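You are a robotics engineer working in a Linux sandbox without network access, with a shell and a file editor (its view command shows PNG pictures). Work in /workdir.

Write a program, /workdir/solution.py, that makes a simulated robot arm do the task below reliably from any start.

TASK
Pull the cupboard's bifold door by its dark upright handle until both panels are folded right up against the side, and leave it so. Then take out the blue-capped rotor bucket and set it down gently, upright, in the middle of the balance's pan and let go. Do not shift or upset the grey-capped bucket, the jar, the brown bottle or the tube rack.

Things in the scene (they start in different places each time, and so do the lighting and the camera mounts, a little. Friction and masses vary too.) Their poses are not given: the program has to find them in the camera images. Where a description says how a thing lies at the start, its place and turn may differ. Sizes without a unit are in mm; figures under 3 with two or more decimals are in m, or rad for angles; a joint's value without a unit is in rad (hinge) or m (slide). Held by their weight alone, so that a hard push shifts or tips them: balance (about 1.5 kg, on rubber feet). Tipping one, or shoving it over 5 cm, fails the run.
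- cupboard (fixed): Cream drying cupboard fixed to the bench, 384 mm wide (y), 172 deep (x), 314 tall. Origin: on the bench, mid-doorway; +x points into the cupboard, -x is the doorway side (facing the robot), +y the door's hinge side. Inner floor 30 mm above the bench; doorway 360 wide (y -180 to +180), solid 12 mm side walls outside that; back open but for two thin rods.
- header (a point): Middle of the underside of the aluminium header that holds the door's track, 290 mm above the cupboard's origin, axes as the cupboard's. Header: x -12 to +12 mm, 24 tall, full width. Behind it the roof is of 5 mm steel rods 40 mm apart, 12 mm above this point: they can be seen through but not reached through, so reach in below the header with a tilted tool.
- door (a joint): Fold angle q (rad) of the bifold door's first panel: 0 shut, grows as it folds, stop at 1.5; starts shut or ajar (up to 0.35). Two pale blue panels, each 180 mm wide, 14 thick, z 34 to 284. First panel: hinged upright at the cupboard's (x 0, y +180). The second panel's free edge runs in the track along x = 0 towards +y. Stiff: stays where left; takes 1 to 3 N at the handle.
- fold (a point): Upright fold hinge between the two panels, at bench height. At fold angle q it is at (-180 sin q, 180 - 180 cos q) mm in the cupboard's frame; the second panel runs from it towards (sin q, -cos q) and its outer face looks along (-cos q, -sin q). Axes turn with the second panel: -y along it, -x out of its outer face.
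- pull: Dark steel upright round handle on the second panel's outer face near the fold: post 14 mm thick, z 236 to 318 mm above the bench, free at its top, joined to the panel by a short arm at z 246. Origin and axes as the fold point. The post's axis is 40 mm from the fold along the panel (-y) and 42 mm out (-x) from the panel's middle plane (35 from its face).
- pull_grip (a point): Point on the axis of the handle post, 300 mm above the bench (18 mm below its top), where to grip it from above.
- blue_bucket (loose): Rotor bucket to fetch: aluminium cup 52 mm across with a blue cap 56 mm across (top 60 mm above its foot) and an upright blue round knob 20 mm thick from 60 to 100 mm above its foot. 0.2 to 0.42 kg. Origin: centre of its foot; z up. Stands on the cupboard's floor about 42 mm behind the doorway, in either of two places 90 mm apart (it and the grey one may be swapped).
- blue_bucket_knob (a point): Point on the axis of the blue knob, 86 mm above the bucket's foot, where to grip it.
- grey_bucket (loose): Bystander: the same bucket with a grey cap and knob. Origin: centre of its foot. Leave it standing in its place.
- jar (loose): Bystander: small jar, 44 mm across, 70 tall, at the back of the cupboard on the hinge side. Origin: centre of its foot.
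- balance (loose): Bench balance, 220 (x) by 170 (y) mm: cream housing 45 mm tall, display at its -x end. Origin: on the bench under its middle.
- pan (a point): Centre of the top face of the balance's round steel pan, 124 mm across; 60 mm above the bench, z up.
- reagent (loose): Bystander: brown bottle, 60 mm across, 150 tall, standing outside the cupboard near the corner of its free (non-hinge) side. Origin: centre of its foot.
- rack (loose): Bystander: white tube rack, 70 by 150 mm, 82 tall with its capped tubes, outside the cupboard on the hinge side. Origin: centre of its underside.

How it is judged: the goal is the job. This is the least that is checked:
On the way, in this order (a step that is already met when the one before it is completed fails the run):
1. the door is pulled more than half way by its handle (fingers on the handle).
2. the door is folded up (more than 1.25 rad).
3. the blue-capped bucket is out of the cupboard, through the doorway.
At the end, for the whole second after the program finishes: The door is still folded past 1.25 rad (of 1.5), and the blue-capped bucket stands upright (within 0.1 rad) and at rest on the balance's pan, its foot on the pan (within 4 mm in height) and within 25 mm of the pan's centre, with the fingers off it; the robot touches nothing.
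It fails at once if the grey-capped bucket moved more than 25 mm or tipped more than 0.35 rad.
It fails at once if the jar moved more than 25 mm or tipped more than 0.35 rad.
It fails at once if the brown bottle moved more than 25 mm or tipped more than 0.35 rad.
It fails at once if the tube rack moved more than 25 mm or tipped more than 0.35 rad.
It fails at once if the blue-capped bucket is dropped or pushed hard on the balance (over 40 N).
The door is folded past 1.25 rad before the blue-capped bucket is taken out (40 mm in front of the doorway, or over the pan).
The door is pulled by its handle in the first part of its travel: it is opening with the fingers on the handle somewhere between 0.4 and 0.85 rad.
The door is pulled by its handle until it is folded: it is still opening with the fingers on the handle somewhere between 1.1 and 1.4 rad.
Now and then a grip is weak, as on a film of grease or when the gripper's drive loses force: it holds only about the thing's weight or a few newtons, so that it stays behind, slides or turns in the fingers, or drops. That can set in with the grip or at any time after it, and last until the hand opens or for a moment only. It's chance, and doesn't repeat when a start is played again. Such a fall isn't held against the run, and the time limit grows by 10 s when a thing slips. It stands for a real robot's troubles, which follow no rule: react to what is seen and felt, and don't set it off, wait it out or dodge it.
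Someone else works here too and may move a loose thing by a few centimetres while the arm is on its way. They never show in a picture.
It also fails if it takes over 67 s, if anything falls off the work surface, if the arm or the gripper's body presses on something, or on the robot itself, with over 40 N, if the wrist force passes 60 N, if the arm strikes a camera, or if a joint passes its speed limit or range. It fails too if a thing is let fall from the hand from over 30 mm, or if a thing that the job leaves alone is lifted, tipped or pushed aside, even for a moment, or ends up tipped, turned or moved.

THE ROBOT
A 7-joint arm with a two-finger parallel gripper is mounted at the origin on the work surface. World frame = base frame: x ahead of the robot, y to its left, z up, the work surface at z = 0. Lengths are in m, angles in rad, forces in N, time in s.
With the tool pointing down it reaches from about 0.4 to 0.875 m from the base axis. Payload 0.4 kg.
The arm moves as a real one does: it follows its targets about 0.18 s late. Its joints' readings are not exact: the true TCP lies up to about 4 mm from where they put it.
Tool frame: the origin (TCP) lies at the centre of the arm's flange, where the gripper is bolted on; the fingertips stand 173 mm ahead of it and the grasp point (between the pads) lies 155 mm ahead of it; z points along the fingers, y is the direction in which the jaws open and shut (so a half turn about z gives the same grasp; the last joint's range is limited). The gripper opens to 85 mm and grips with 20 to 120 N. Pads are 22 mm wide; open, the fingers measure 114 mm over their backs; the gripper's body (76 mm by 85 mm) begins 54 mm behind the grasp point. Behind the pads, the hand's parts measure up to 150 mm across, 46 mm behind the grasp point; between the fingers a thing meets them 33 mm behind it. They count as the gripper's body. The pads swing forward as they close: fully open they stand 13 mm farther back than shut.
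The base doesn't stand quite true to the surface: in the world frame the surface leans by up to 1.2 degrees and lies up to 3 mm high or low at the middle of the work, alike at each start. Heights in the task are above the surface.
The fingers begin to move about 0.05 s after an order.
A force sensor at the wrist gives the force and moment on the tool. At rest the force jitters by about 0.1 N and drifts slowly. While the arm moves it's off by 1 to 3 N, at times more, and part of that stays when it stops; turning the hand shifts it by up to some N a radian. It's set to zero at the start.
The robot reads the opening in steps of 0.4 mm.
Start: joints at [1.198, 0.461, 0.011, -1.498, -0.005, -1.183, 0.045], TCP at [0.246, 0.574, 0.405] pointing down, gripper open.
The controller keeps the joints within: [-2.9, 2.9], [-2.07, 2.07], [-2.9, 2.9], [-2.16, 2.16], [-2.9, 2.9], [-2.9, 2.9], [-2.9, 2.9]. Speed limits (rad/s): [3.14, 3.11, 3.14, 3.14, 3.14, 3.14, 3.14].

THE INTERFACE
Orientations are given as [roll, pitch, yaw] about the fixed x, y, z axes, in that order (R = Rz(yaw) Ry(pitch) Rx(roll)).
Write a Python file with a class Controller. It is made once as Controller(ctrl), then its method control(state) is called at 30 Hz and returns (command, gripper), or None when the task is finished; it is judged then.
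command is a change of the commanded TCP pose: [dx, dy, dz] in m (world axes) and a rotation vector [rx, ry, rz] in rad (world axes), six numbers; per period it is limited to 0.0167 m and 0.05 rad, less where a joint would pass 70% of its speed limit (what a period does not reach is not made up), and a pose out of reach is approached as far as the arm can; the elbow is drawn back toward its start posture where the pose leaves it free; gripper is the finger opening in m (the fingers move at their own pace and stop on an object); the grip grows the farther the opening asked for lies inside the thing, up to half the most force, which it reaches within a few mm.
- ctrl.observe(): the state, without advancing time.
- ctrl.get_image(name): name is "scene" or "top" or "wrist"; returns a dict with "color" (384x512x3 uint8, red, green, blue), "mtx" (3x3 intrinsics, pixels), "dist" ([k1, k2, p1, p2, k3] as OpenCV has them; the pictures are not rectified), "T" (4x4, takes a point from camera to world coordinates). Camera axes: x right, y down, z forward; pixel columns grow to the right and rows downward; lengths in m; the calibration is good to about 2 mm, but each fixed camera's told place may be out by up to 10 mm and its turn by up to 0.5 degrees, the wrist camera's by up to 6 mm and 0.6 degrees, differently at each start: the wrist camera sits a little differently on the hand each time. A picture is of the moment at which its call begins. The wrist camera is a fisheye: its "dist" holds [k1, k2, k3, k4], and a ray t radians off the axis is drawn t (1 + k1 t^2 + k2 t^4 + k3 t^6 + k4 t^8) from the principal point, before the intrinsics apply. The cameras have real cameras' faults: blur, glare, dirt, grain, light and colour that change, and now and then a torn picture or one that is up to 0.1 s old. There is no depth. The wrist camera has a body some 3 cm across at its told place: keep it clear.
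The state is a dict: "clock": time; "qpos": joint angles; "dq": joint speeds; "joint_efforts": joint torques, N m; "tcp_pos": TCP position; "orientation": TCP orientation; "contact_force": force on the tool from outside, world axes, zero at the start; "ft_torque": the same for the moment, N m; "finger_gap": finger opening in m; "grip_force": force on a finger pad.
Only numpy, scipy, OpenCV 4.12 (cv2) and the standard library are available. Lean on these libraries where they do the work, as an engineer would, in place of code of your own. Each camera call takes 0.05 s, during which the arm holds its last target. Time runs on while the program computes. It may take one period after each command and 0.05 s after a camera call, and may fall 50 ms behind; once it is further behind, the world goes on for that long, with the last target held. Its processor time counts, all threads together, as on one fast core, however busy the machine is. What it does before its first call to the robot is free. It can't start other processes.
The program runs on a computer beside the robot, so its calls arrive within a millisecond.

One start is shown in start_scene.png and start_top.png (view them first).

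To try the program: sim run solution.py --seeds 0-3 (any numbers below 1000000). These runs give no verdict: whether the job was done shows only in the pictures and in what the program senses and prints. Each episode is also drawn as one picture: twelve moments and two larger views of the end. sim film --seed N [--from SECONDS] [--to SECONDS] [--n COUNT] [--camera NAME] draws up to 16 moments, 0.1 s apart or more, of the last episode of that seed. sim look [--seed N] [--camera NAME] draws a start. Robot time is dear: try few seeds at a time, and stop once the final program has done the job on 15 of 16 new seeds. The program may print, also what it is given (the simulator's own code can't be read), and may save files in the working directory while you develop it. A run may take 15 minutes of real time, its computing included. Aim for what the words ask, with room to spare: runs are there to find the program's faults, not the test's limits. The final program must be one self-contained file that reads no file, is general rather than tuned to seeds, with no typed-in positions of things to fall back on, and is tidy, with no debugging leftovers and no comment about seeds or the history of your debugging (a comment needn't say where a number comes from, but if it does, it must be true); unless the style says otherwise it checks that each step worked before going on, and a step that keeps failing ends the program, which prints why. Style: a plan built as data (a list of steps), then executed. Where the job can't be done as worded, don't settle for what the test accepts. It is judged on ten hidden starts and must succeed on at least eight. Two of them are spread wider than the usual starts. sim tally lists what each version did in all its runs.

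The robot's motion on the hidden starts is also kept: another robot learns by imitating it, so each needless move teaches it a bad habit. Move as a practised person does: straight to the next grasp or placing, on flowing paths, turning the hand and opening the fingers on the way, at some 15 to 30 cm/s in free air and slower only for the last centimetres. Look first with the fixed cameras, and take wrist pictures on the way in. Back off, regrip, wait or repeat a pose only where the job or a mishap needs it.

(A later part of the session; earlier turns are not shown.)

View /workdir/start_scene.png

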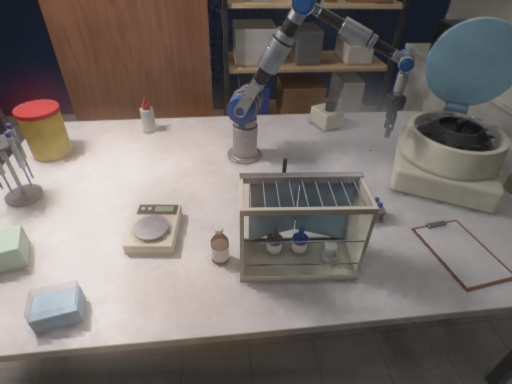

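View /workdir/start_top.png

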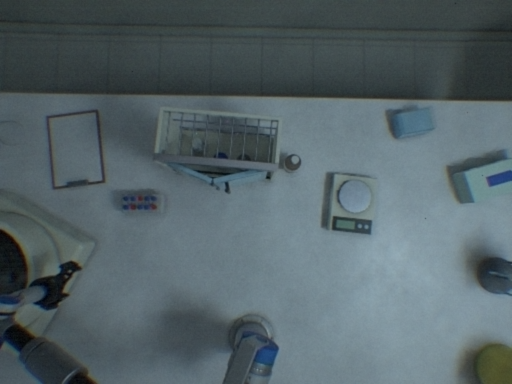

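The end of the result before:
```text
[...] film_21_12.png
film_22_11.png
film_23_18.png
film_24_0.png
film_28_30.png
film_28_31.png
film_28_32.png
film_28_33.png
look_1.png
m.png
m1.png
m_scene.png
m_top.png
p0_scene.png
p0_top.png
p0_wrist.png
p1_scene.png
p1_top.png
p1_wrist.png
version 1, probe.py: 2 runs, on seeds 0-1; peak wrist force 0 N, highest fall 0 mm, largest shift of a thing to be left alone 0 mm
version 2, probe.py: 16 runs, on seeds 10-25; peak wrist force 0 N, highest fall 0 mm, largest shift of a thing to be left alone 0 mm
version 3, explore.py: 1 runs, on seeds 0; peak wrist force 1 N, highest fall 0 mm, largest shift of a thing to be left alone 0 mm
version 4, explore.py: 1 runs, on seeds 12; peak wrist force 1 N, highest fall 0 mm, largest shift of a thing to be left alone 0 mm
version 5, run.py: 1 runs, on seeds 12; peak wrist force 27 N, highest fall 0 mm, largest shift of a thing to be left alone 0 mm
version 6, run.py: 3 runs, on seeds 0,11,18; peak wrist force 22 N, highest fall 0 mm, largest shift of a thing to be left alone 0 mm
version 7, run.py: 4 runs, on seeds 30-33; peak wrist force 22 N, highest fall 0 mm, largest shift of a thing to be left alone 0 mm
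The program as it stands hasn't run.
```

```bash
cd /workdir && sed -n 753,823p solution.py; cat show.py
```

View /workdir/pics/film_28_30.png

View /workdir/pics/film_28_31.png

```text
    def release(self, opening):
        """Open, returning as soon as the pads are clear."""
        self.opening, deadline = opening, self.clock() + 0.8
        while self.gap < opening - 0.018:
            if self.state["clock"] > deadline:
                raise StepFailed("the fingers do not open")
            yield self.command(self.pose, correct=False)


class Track:
    """The median of the latest sightings, which rides out a stale or torn picture."""

    def __init__(self, *known, memory=3):
        self.seen, self.count = deque(known, maxlen=memory), 0

    def add(self, x):
        self.seen.append(x)
        self.count += 1
        return np.median(self.seen, 0)


# ---------------------------------------------------------------- the job

class Job:
    """The steps. Each is a generator of commands that raises StepFailed if its check fails."""

    def __init__(self, robot):
        self.robot, self.scene = robot, Scene()
        self.pan_bias = {}                   # per fixed camera: its error about the balance
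        self.handle_seen = False
        self.load = None

    # ---- looking

    def trust(self, cupboard):
        """Adopt a better cupboard pose, and correct the fixed cameras and their findings with it."""
        scene, offset = self.scene, cupboard[:3] - self.scene.cupboard[:3]
        for name in FIXED_CAMERAS:
            self.robot.eye_shift[name] += offset
        scene.cupboard, scene.bucket, scene.bottle = cupboard, scene.bucket + offset, scene.bottle + offset
        scene.balance = scene.balance + np.r_[offset, 0]

    def locate_bottle(self, pictures):
        feet = self.scene.world(patch([0.02, -0.28, 0], 0.11, 0.055))
        foot, amount = find_colour(pictures, "brown", BOTTLE_POINTS, feet)
        if amount > 0.02:
            self.scene.bottle = foot

    def sight_balance(self, name, pic):
        """The balance's pose as this picture shows it, or None."""
        bias = self.pan_bias.get(name, 0.0)
        guess = np.r_[self.scene.balance[:2], self.scene.cupboard[2], self.scene.balance[3]] + bias
        x, quality = fit(pic, balance_model, "any", guess, [0.05, 0.05, 0, 0.15],
                         [0.03, 0.03, 0.001 if name == "wrist" else 1e-5, 0.1])
        return x - bias if quality > (0.3 if name == "wrist" else 0.45) else None

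    def sight_bucket(self, pic, guess):
        """The foot of the standing bucket as this wrist picture shows it, or None."""
        foot = np.r_[guess[:2], self.scene.ground(guess[None])]
        x, quality = fit(pic, bucket_model, "blue", foot, [0.05, 0.05, 0.003], [0.03, 0.03, 0.001])
        return x if quality > 0.45 else None

    def sight_load(self, pic, load, guess):
        """The held bucket's cap and turn (see held_model) about the grasp point, or None."""
        axes, place = self.robot.mount
        upright = tool_axes(np.array([0, 0, 0, 0, load.pitch]))
        pic.R, pic.eye = upright @ axes, upright @ (place + self.robot.eye_shift["wrist"] - GRASP * UP)
        x, quality = fit(pic, held_model, "blue", guess, [0.006, 0.003, 0.015, 0.15], [0.002, 0.001, 0.01, 0.1])
        return x if quality > 0.25 else None

    def survey(self):
import sys,pickle,numpy as np,cv2,solution as S
from t1 import draw
from scipy.spatial.transform import Rotation as R
np.set_printoptions(precision=1,suppress=True,linewidth=200)
L=pickle.load(open('data/r%s.pkl'%sys.argv[1],'rb'));mode=sys.argv[2];t0,t1=(float(a) for a in sys.argv[3:5]) if len(sys.argv)>4 else (0,99);ev=int(sys.argv[5]) if len(sys.argv)>5 else 1
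if 't' in mode:
  for st,p,r in [a for a in L['ticks'] if t0<=a[0]['clock']<=t1][::ev]:
    Rm=R.from_euler('xyz',st['orientation']).as_matrix();g=st['tcp_pos']+.155*Rm[:,2]
    print('%.2f'%st['clock'],p[:3]*1e3,'%.2f %.2f'%tuple(p[3:]),'e',(g-p[:3])*1e3,'F',st['contact_force'],'gap %.1f gf %.0f'%(st['finger_gap']*1e3,st['grip_force']),' '.join('%.2f'%a for a in st['qpos'][2:]))
if 'f' in mode:
  for i,t,n,k,x0,_,_,x,q,dt in L['fits']:
    if t0<=t<=t1: print(i,'%.2f'%t,n,x*1e3,'q%.2f'%q,'%dms'%(dt*1e3))
if 'p' in mode:
  O=[]
  for i,(raw,sh,t) in [a for a in enumerate(L['pics']) if t0<=a[1][2]<=t1][::ev]:
    p=S.Picture(raw,sh);I=draw(p,np.zeros((0,2,3)),1.3);txt='%d %.2f'%(i,t)
    for f in L['fits']:
        if f[0]==i and hasattr(S,f[2]): draw(p,getattr(S,f[2])(f[7],p.eye),1.3,I);txt+=' q%.2f'%f[8]
    cv2.putText(I,txt,(5,22),0,.7,(0,200,0),2);O.append(I)
  while len(O)%3:O.append(O[0]*0)
  cv2.imwrite('pics/m.png',np.vstack([np.hstack(O[i:i+3]) for i in range(0,len(O),3)]))
```

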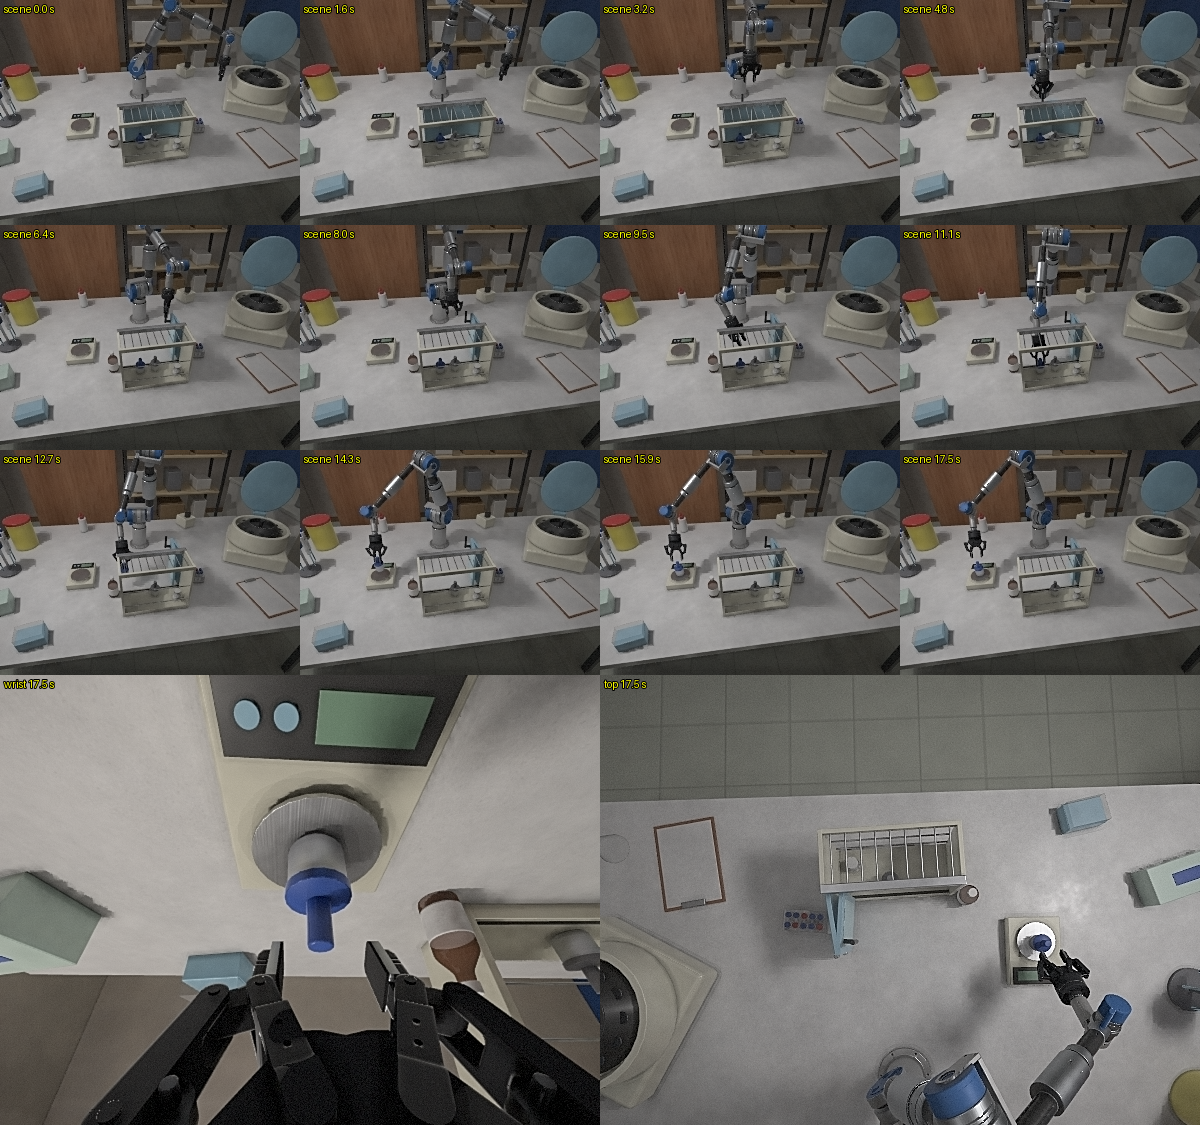

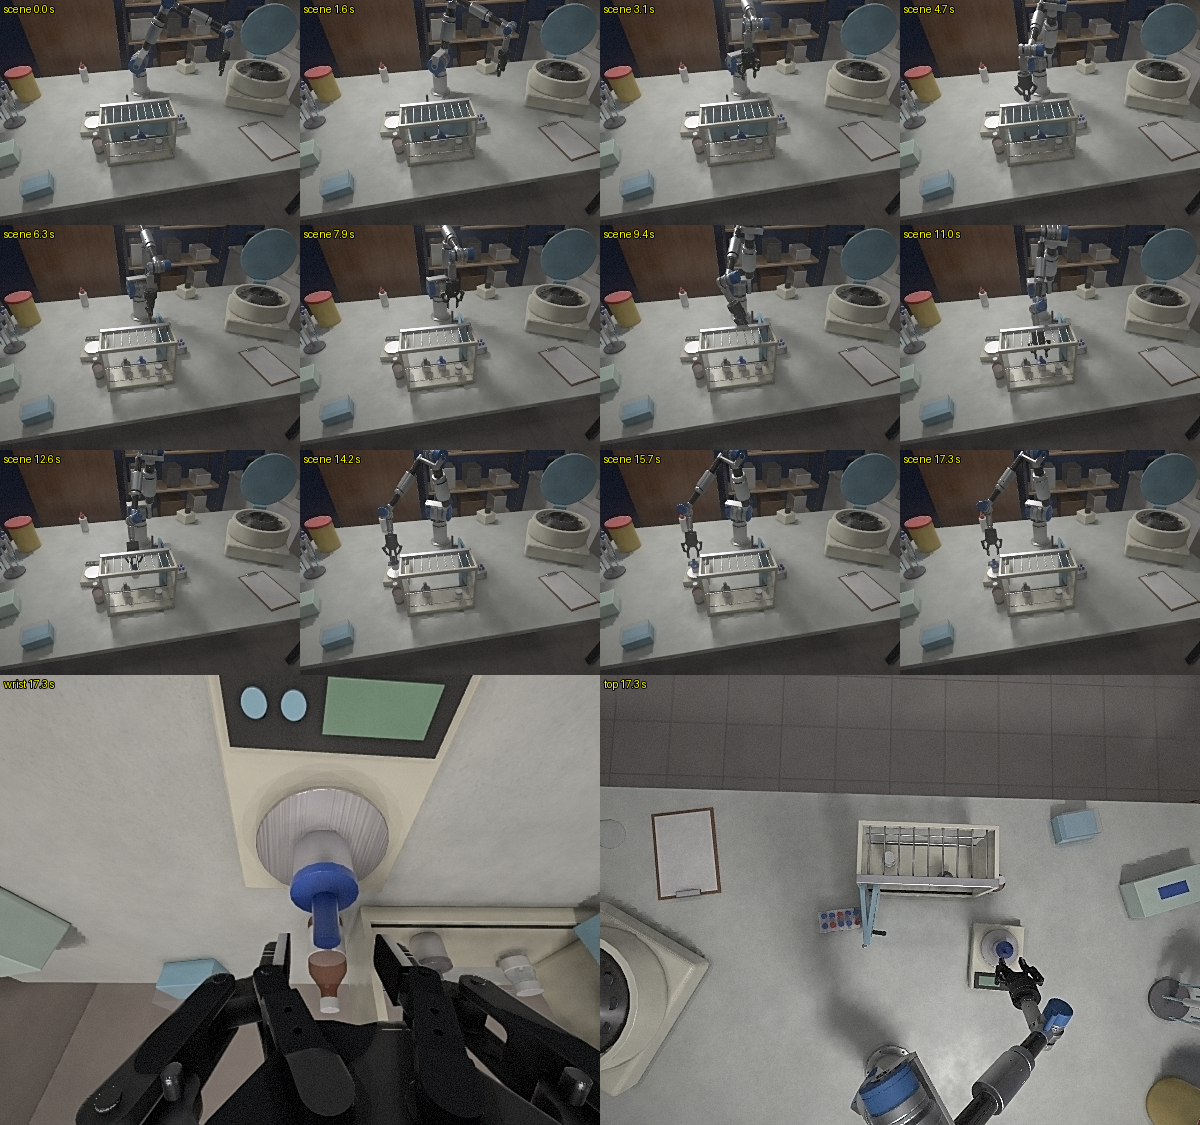

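View /workdir/pics/film_28_32.png

View /workdir/pics/film_28_33.png

```bash
cd /workdir && python3 summ.py 30 31 32 33; python3 show.py 30 t 10.3 12.2 1; python3 show.py 31 t 14.0 16 1
```

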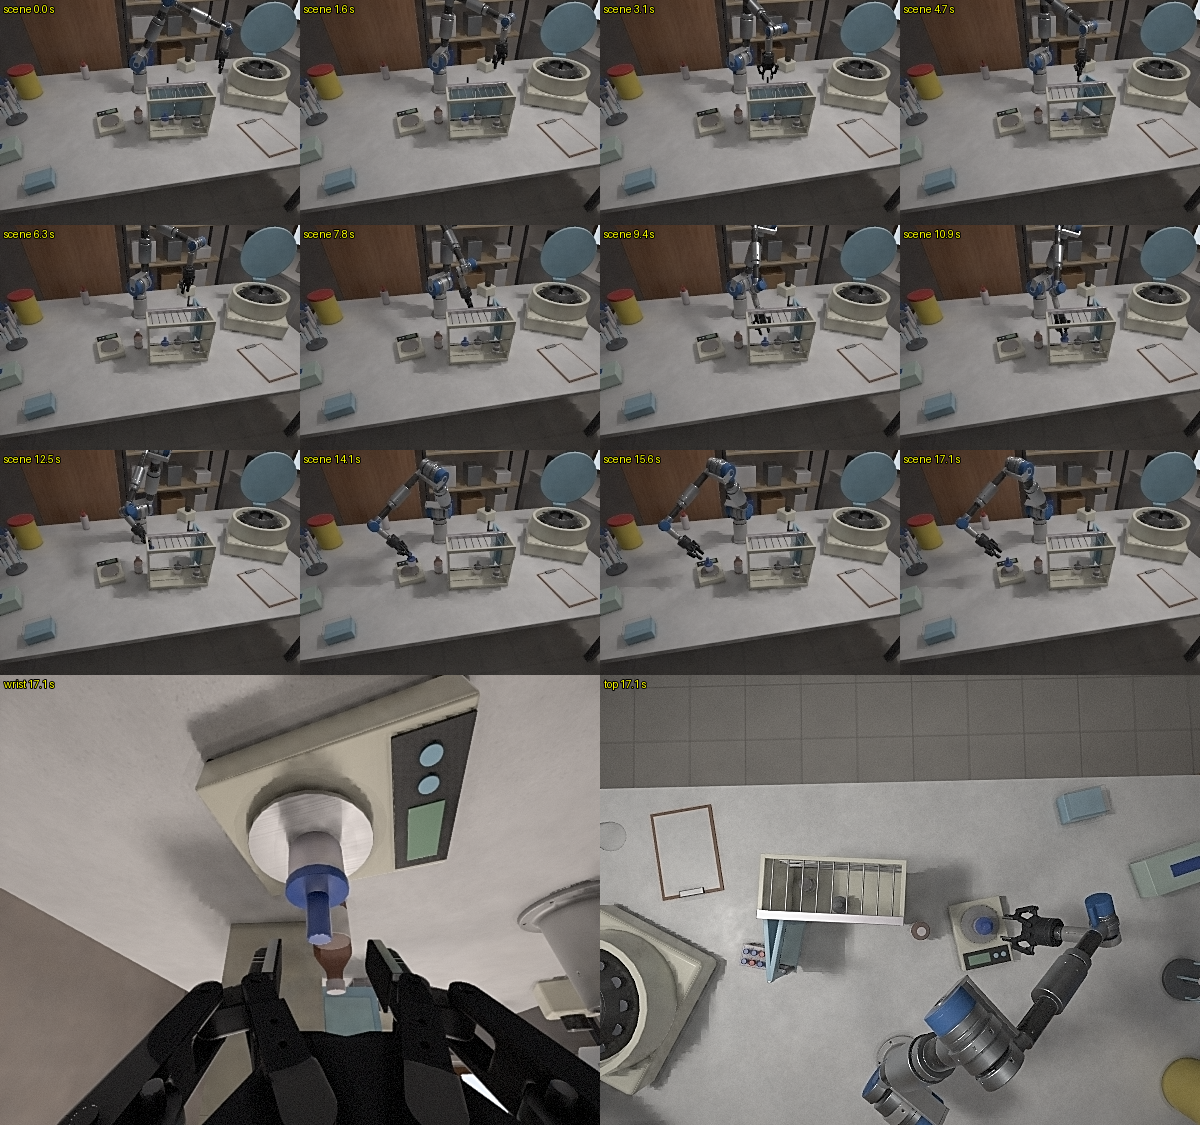

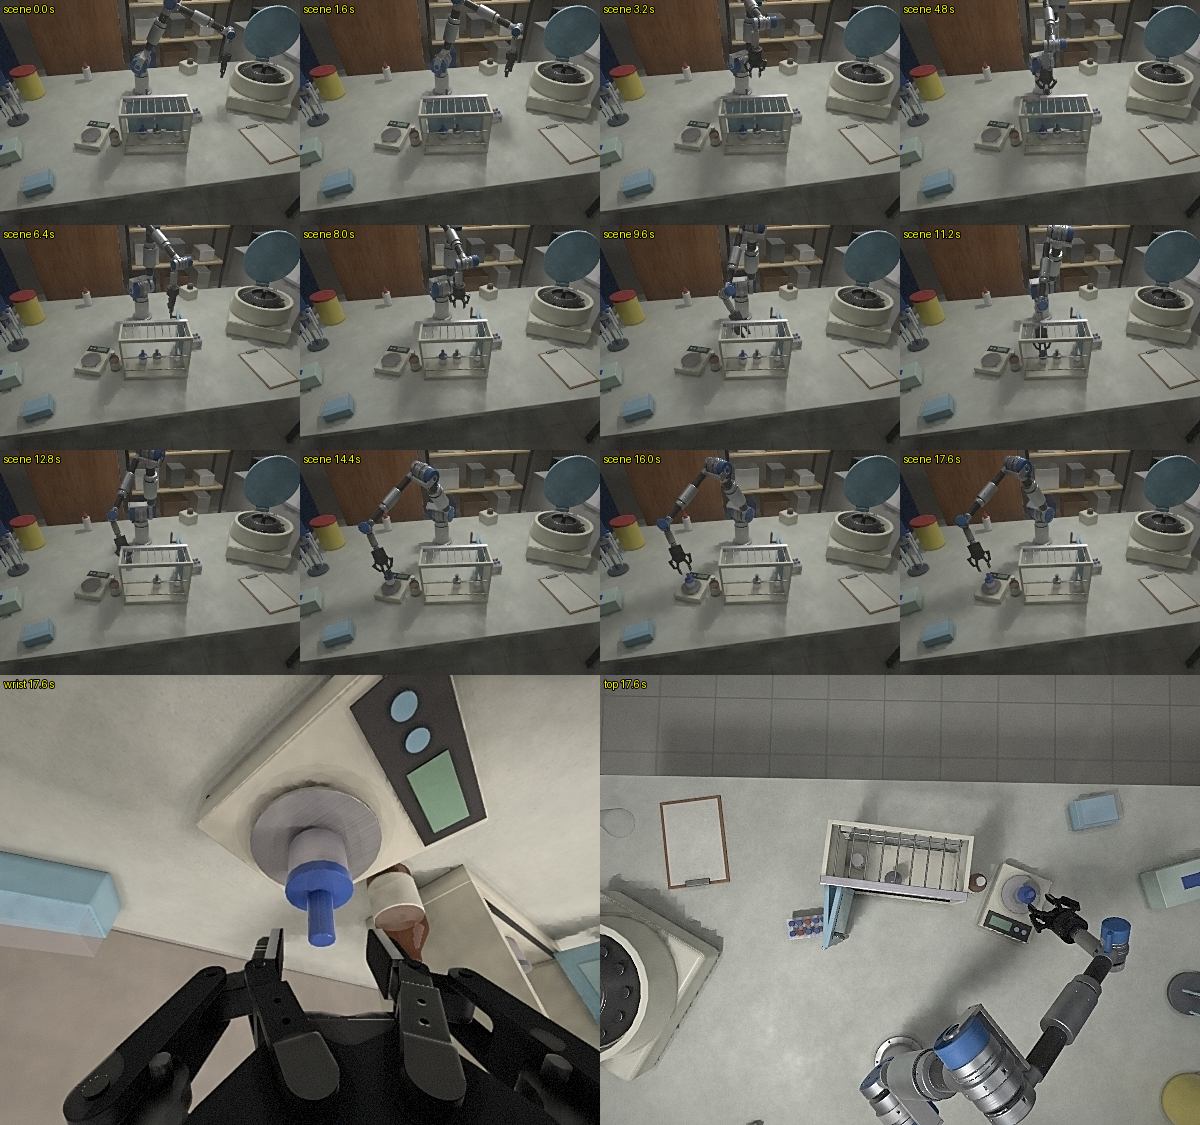

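```text
30 [591.1   9.8   0.7  30.5] griph F4 e11|foldd F23 e6|leaveh F15 e5|gripk F4 e8 cl7@0|carryb F16 e14 cl51@10 tilt0.01 z103|setd F8 e4|letg F10 e3 q7 1.93 off2 q 0.66 0.49
31 [600.2 -88.1   0.4 -18.9] griph F4 e12|foldd F17 e6|leaveh F6 e5|gripk F7 e11 cl9@0|carryb F9 e12 cl53@0 tilt0.02 z100|setd F6 e3|letg F15 e6 q7 2.14 off2 q 0.53 0.48
32 [486.8 173.8   7.5 -80.1] griph F10 e10|foldd F23 e5|leaveh F10 e5|gripk F4 e12 cl12@0|carryb F14 e10 cl17@3 tilt0.16 z111|setd F4 e3|letg F2 e3 q7 1.97 off4 q 0.62 0.44
33 [ 554.7   23.7   -0.2 -111.2] griph F4 e15|foldd F20 e6|leaveh F18 e3|gripk F7 e10 cl8@0|carryb F7 e12 cl21@3 tilt0.04 z102|setd F5 e6|letg F5 e2 q7 1.82 off2 q 0.61 0.52
10.32 [631.7 -64.9 126. ] -2.97 0.63 e [-8.7 -1.8 18. ] F [-0.6 -0.5  0.2] gap 50.0 gf 0 -0.23 -1.90 1.08 -0.48 1.66
10.40 [632.8 -64.9 124.8] -2.98 0.64 e [-5.3 -2.3 15.1] F [ 0.1 -2.1 -0.6] gap 50.0 gf 0 -0.22 -1.90 1.10 -0.43 1.69
10.43 [635.2 -64.9 122.2] -3.02 0.64 e [-6.3 -2.1 16.1] F [-0.5 -2.   0.2] gap 50.0 gf 0 -0.22 -1.90 1.11 -0.42 1.70
10.52 [635.9 -64.9 121.4] -3.03 0.64 e [-3.2 -2.5 13.2] F [-0.1 -1.8  0. ] gap 50.0 gf 0 -0.21 -1.91 1.14 -0.37 1.72
10.55 [637.6 -64.9 119.5] -3.06 0.64 e [-3.8 -2.1 13.6] F [ 0.4 -1.   0.3] gap 50.0 gf 0 -0.21 -1.91 1.14 -0.36 1.73
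10.63 [638.1 -64.9 118.9] -3.07 0.65 e [-1.4 -2.  10.9] F [-0.1 -2.5 -1.1] gap 50.0 gf 0 -0.21 -1.91 1.16 -0.32 1.75
10.67 [639.4 -64.8 117.4] -3.09 0.65 e [-1.8 -1.9 11.1] F [-1.5 -1.5 -0.5] gap 50.0 gf 0 -0.20 -1.92 1.17 -0.31 1.76
10.75 [639.8 -64.7 116.9] -3.09 0.65 e [-0.1 -1.9  9. ] F [-0.4 -1.7 -1.7] gap 50.0 gf 0 -0.20 -1.92 1.18 -0.28 1.78
10.78 [640.2 -64.7 116.5] -3.10 0.65 e [ 0.1 -1.7  8.6] F [-0.1 -2.1 -1.4] gap 50.0 gf 0 -0.20 -1.92 1.19 -0.27 1.79
10.82 [640.5 -64.7 116.1] -3.11 0.65 e [ 0.3 -1.6  8. ] F [-1.5 -2.5 -0.1] gap 50.0 gf 0 -0.20 -1.92 1.19 -0.26 1.79
10.85 [640.8 -64.7 115.7] -3.11 0.65 e [ 0.3 -1.7  7.3] F [-0.4 -1.9 -0.6] gap 50.0 gf 0 -0.20 -1.92 1.20 -0.25 1.80
10.88 [640.8 -64.7 115.7] -3.11 0.65 e [ 0.4 -1.5  6. ] F [-0.7 -1.4 -0.3] gap 50.0 gf 0 -0.19 -1.92 1.20 -0.24 1.81
10.92 [640.8 -64.7 115.7] -3.11 0.65 e [ 0.4 -1.2  4.7] F [ 0.  -1.6 -1.2] gap 50.0 gf 0 -0.19 -1.92 1.20 -0.23 1.81
10.95 [640.8 -64.7 115.7] -3.11 0.65 e [ 0.4 -0.8  3.5] F [ 0.1 -1.7 -1. ] gap 50.0 gf 0 -0.19 -1.93 1.20 -0.22 1.82
11.08 [640.8 -64.7 115.7] -3.11 0.65 e [0.1 1.1 0.1] F [-0.2 -1.4 -0.5] gap 34.2 gf 0 -0.18 -1.93 1.21 -0.20 1.83
11.12 [640.8 -64.7 115.7] -3.11 0.65 e [ 0.1  1.5 -0.2] F [-0.5 -1.4 -1. ] gap 29.1 gf 0 -0.18 -1.93 1.21 -0.20 1.84
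11.15 [640.8 -64.7 115.7] -3.11 0.65 e [ 0.1  1.8 -0.4] F [-1.1 -1.3  0.6] gap 24.3 gf 1 -0.18 -1.93 1.21 -0.20 1.84
11.18 [640.8 -64.7 115.7] -3.11 0.65 e [ 0.2  1.8 -0.5] F [-1.  -2.7  1.3] gap 19.5 gf 20 -0.18 -1.93 1.21 -0.19 1.84
11.22 [640.2 -64.7 121.2] -3.11 0.65 e [ 1.1  2.1 -5.9] F [-0.7 -2.5  5.5] gap 18.8 gf 59 -0.17 -1.93 1.21 -0.19 1.84
11.30 [639.6 -64.7 123.1] -3.11 0.65 e [ 2.2  2.2 -7.9] F [-3.1 -1.3 13.2] gap 18.8 gf 60 -0.17 -1.93 1.20 -0.19 1.84
11.33 [637.4 -64.8 127.9] -3.11 0.65 e [  4.6   2.2 -12.7] F [-3.4 -1.3 16.1] gap 18.8 gf 60 -0.17 -1.93 1.20 -0.19 1.85
11.42 [635.8 -64.9 129.9] -3.11 0.65 e [  5.7   2.3 -14.7] F [ 1.7 -1.9  7.8] gap 18.8 gf 59 -0.17 -1.93 1.19 -0.19 1.86
11.45 [630.8 -65.  134.7] -3.11 0.65 e [  9.9   2.6 -19.5] F [ 0.7 -1.6  1.9] gap 18.8 gf 58 -0.17 -1.93 1.18 -0.19 1.87
11.53 [628.1 -65.1 136.7] -3.11 0.65 e [  9.3   3.  -20.4] F [-0.6 -1.3 -3.7] gap 18.8 gf 59 -0.19 -1.94 1.16 -0.20 1.90
11.57 [620.1 -65.3 140.8] -3.11 0.65 e [ 16.    2.9 -23.2] F [-0.3 -1.8 -3.9] gap 18.8 gf 59 -0.19 -1.94 1.15 -0.20 1.90
11.65 [616.  -65.5 142.4] -3.11 0.65 e [ 16.3   2.  -18.9] F [ 0.2 -0.4 -3.1] gap 18.8 gf 59 -0.21 -1.94 1.14 -0.21 1.92
11.68 [604.7 -65.8 145.8] -3.11 0.66 e [ 26.1   1.9 -19.5] F [ 0.  -0.9 -2.6] gap 18.8 gf 59 -0.21 -1.95 1.13 -0.21 1.93
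11.77 [599.3 -66.  147.2] -3.11 0.66 e [ 25.7   1.5 -13.9] F [ 0.4 -0.  -2.2] gap 18.8 gf 58 -0.22 -1.96 1.12 -0.21 1.93
11.80 [584.8 -66.5 150.7] -3.11 0.66 e [ 37.4   1.9 -14.9] F [-0.4 -1.2 -2.4] gap 18.8 gf 58 -0.22 -1.97 1.12 -0.21 1.93
11.88 [577.8 -67.  152.3] -3.11 0.66 e [ 34.9   2.8 -11.4] F [-1.7 -0.1 -2.8] gap 18.8 gf 59 -0.22 -1.99 1.12 -0.21 1.93
11.92 [563.5 -69.8 155.8] -3.11 0.66 e [ 45.    6.2 -13.1] F [-2.5  0.1 -3.3] gap 18.8 gf 58 -0.22 -2.00 1.12 -0.21 1.93
12.00 [555.7 -73.  157.7] -3.11 0.66 e [ 39.6   9.2 -11.1] F [-1.4 -0.9 -2.8] gap 18.8 gf 59 -0.22 -2.03 1.12 -0.21 1.91
12.03 [543.9 -81.8 160.7] -3.11 0.65 e [ 45.9  17.6 -12.5] F [-2.  -0.8 -3.3] gap 18.8 gf 59 -0.22 -2.04 1.13 -0.21 1.90
12.12 [538.2 -88.2 162.2] -3.11 0.65 e [ 37.2  23.  -10. ] F [-0.4 -1.2 -2. ] gap 18.8 gf 59 -0.23 -2.07 1.13 -0.21 1.88
12.15 [ 529.9 -100.5  164.3] -3.11 0.65 e [ 39.7  34.5 -10.5] F [-0.5 -0.9 -3.4] gap 18.8 gf 59 -0.23 -2.08 1.14 -0.22 1.88
14.02 [ 414.7 -351.4  164.4] -3.16 0.62 e [ 7.9 13.8 17.8] F [-3.9  0.1 -4.6] gap 18.4 gf 59 -0.41 -2.00 1.07 -0.70 1.44
14.10 [ 414.2 -351.3  162.8] -3.16 0.62 e [ 3.7  6.3 14.7] F [-2.8 -1.4 -4.7] gap 18.4 gf 59 -0.41 -1.99 1.09 -0.71 1.41
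14.13 [ 413.3 -351.   159.2] -3.16 0.62 e [ 2.9  3.7 16.1] F [-3.  -0.7 -4.8] gap 18.4 gf 59 -0.41 -1.99 1.09 -0.71 1.41
14.22 [ 413.3 -351.   158. ] -3.16 0.62 e [ 1.3  0.5 11.6] F [-3.1 -0.9 -4.8] gap 18.4 gf 59 -0.40 -1.99 1.10 -0.71 1.38
14.25 [ 413.5 -351.   155.1] -3.16 0.62 e [ 1.  -0.2 12.3] F [-2.7 -1.6 -4.5] gap 18.4 gf 59 -0.40 -1.99 1.11 -0.71 1.38
14.33 [ 413.5 -350.9  154.2] -3.16 0.62 e [ 1.5 -1.2  9. ] F [-2.1 -0.3 -4.1] gap 18.4 gf 59 -0.39 -1.99 1.12 -0.71 1.36
14.37 [ 413.6 -350.9  153.3] -3.16 0.62 e [ 1.7 -1.5  8.5] F [-2.7 -0.2 -4. ] gap 18.4 gf 59 -0.39 -1.99 1.12 -0.71 1.35
14.40 [ 413.6 -350.9  152.5] -3.16 0.62 e [ 1.8 -1.8  8. ] F [-2.3 -0.  -4.8] gap 18.4 gf 59 -0.39 -1.99 1.13 -0.71 1.35
14.43 [ 413.6 -350.9  151.8] -3.16 0.62 e [ 1.8 -2.1  7.3] F [-2.6 -0.7 -4.9] gap 18.4 gf 59 -0.39 -1.99 1.13 -0.71 1.34
14.47 [ 413.6 -350.9  151.4] -3.16 0.63 e [ 1.6 -2.1  6.1] F [-3.  -0.4 -4.7] gap 18.4 gf 59 -0.38 -2.00 1.14 -0.71 1.34
14.50 [ 413.6 -350.9  150.8] -3.16 0.63 e [ 1.5 -1.9  5.2] F [-3.4 -0.7 -5. ] gap 18.4 gf 59 -0.38 -2.00 1.14 -0.70 1.33
14.53 [ 413.6 -350.9  150.2] -3.16 0.63 e [ 1.3 -1.7  4.4] F [-3.2 -0.7 -4.7] gap 18.4 gf 59 -0.38 -2.00 1.14 -0.70 1.33
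14.57 [ 413.6 -350.9  149.6] -3.16 0.63 e [ 1.1 -1.6  3.7] F [-2.6 -0.7 -4.9] gap 18.4 gf 59 -0.38 -2.00 1.14 -0.70 1.33
14.60 [ 413.6 -350.9  149. ] -3.16 0.63 e [ 0.9 -1.4  3.2] F [-2.8 -0.2 -4.6] gap 18.4 gf 59 -0.38 -2.00 1.15 -0.70 1.32
14.63 [ 413.6 -350.9  148.4] -3.16 0.63 e [ 0.8 -1.4  2.8] F [-2.1  0.7 -4.6] gap 18.4 gf 59 -0.38 -2.00 1.15 -0.70 1.32
14.67 [ 413.6 -350.9  147.8] -3.16 0.63 e [ 0.7 -1.3  2.6] F [-2.3 -0.3 -5.3] gap 18.4 gf 59 -0.38 -2.00 1.15 -0.70 1.32
14.70 [ 413.6 -350.9  147.2] -3.16 0.63 e [ 0.7 -1.3  2.5] F [-2.3 -0.1 -5. ] gap 18.4 gf 59 -0.37 -2.00 1.15 -0.70 1.32
14.73 [ 413.6 -350.9  146.6] -3.16 0.63 e [ 0.6 -1.3  2.4] F [-2.2 -0.4 -4.8] gap 18.4 gf 59 -0.37 -2.00 1.15 -0.70 1.31
14.77 [ 413.6 -350.9  146. ] -3.16 0.63 e [ 0.6 -1.3  2.4] F [-2.4 -0.3 -5.2] gap 18.4 gf 59 -0.37 -2.00 1.16 -0.70 1.31
14.80 [ 413.6 -350.9  145.4] -3.16 0.63 e [ 0.5 -1.3  2.4] F [-2.6 -0.4 -5.4] gap 18.4 gf 59 -0.37 -2.00 1.16 -0.70 1.31
14.83 [ 413.6 -350.9  144.8] -3.16 0.63 e [ 0.5 -1.3  2.3] F [-2.7 -0.7 -5.1] gap 18.4 gf 59 -0.37 -2.00 1.16 -0.70 1.31
14.87 [ 413.6 -350.9  144.2] -3.16 0.63 e [ 0.5 -1.3  2.3] F [-2.1 -1.4 -5. ] gap 18.4 gf 59 -0.37 -2.00 1.16 -0.70 1.31
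14.90 [ 413.6 -350.9  143.6] -3.16 0.63 e [ 0.5 -1.3  2.3] F [-2.6 -0.8 -5. ] gap 18.4 gf 59 -0.37 -2.00 1.16 -0.69 1.30
14.93 [ 413.6 -350.9  143. ] -3.16 0.63 e [ 0.4 -1.2  2.2] F [-2.6 -0.9 -4.9] gap 18.4 gf 59 -0.37 -2.01 1.16 -0.69 1.30
14.97 [ 413.6 -350.9  142.4] -3.16 0.63 e [ 0.5 -1.2  2.3] F [-5.   0.2  2.6] gap 18.4 gf 59 -0.37 -2.01 1.17 -0.69 1.30
15.00 [ 413.6 -350.9  142.4] -3.16 0.63 e [ 0.7 -1.4  2.2] F [-6.5  1.6 10. ] gap 18.4 gf 60 -0.37 -2.01 1.17 -0.69 1.30
15.03 [ 413.6 -350.9  142.4] -3.16 0.63 e [ 0.8 -1.6  2.2] F [-7.2  3.5 12.5] gap 18.4 gf 61 -0.37 -2.01 1.17 -0.69 1.30
15.07 [ 413.6 -350.9  142.4] -3.16 0.63 e [ 0.9 -1.8  2.1] F [-4.   2.8  4.3] gap 19.9 gf 3 -0.37 -2.01 1.17 -0.69 1.29
15.10 [ 413.6 -350.9  142.4] -3.16 0.63 e [ 0.9 -2.2  1.5] F [-2.6 -0.9 -0.8] gap 24.7 gf 0 -0.37 -2.01 1.17 -0.69 1.29
15.13 [ 413.6 -350.9  142.4] -3.16 0.63 e [ 0.9 -2.2  0.9] F [-2.2 -1.1 -1.2] gap 29.4 gf 0 -0.36 -2.01 1.17 -0.69 1.29
15.17 [ 413.1 -350.9  143.1] -3.16 0.63 e [ 1.5 -2.  -0.5] F [-2.5 -0.6 -0.8] gap 34.2 gf 0 -0.36 -2.01 1.17 -0.69 1.29
15.20 [ 412.  -350.9  144.6] -3.16 0.63 e [ 2.4 -1.8 -2.5] F [-2.2 -0.2 -1.4] gap 39.4 gf 0 -0.36 -2.01 1.17 -0.69 1.29
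15.23 [ 410.5 -350.9  146.7] -3.16 0.63 e [ 3.9 -1.6 -5.2] F [-2.8 -0.5 -1. ] gap 44.2 gf 0 -0.36 -2.01 1.17 -0.69 1.29
15.27 [ 408.4 -350.8  149.6] -3.16 0.63 e [ 5.8 -1.5 -8.3] F [-2.6 -0.8 -0.7] gap 48.9 gf 0 -0.36 -2.01 1.17 -0.69 1.29
15.30 [ 405.8 -350.8  153.2] -3.16 0.63 e [  8.3  -1.5 -12. ] F [-2.3 -0.5 -0.1] gap 50.0 gf 0 -0.36 -2.01 1.17 -0.69 1.29
15.33 [ 402.6 -350.7  157.6] -3.16 0.63 e [ 11.3  -1.4 -16.5] F [-2.3 -0.5 -0.3] gap 50.0 gf 0 -0.36 -2.01 1.17 -0.69 1.29
15.37 [ 399.3 -350.7  162.2] -3.16 0.63 e [ 14.2  -1.  -21.4] F [-2.8 -0.7 -0.8] gap 50.0 gf 0 -0.36 -2.01 1.17 -0.69 1.29
15.40 [ 396.2 -350.6  166.5] -3.16 0.63 e [ 16.2  -0.2 -25.7] F [-2.  -0.7 -2. ] gap 50.0 gf 0 -0.36 -2.01 1.17 -0.69 1.29
15.43 [ 393.4 -350.6  170.4] -3.16 0.63 e [ 17.2   0.2 -28.6] F [-1.2 -0.1 -2.2] gap 50.0 gf 0 -0.37 -2.01 1.16 -0.70 1.30
15.47 [ 390.7 -350.5  174.1] -3.16 0.63 e [ 17.3  -0.  -30.1] F [-1.4 -0.8 -2.3] gap 50.0 gf 0 -0.37 -2.01 1.15 -0.70 1.31
15.50 [ 388.2 -350.5  177.5] -3.16 0.63 e [ 16.8  -0.6 -30.2] F [-0.5 -0.7 -2. ] gap 50.0 gf 0 -0.38 -2.01 1.14 -0.71 1.31
15.53 [ 386.  -350.4  180.7] -3.16 0.63 e [ 15.9  -1.2 -29.2] F [-2.1 -0.6 -3.4] gap 50.0 gf 0 -0.38 -2.01 1.13 -0.71 1.32
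15.57 [ 383.9 -350.4  183.6] -3.16 0.63 e [ 15.1  -1.8 -27.5] F [-1.7 -0.1 -1.6] gap 50.0 gf 0 -0.39 -2.01 1.12 -0.72 1.33
15.60 [ 381.9 -350.3  186.3] -3.16 0.63 e [ 14.2  -2.3 -25.3] F [-2.4  0.  -1.4] gap 50.0 gf 0 -0.40 -2.01 1.11 -0.72 1.34
15.63 [ 380.1 -350.3  188.8] -3.16 0.63 e [ 13.4  -2.6 -23.1] F [-2.7 -0.  -1.2] gap 50.0 gf 0 -0.40 -2.02 1.10 -0.73 1.34
15.67 [ 378.5 -350.3  191.1] -3.16 0.63 e [ 12.6  -2.7 -20.9] F [-3.3 -1.8 -0.5] gap 50.0 gf 0 -0.41 -2.02 1.09 -0.73 1.35
15.70 [ 378.5 -350.3  191.1] -3.16 0.63 e [ 10.4  -2.6 -16.8] F [-2.8 -1.   0.6] gap 50.0 gf 0 -0.41 -2.02 1.08 -0.74 1.36
15.73 [ 378.5 -350.3  191.1] -3.16 0.63 e [  8.3  -2.5 -13.1] F [-2.  -0.8  0.1] gap 50.0 gf 0 -0.42 -2.02 1.07 -0.74 1.37
15.77 [ 378.5 -350.3  191.1] -3.16 0.63 e [ 6.4 -2.3 -9.8] F [-2.4  0.2 -0.1] gap 50.0 gf 0 -0.42 -2.02 1.07 -0.75 1.37
15.80 [ 378.5 -350.3  191.1] -3.16 0.63 e [ 4.7 -2.2 -7. ] F [-3.  -1.2  0.2] gap 50.0 gf 0 -0.43 -2.02 1.06 -0.75 1.38
15.83 [ 378.5 -350.3  191.1] -3.16 0.63 e [ 3.4 -2.1 -4.8] F [-2.5 -0.9 -0.5] gap 50.0 gf 0 -0.43 -2.02 1.05 -0.76 1.38
```

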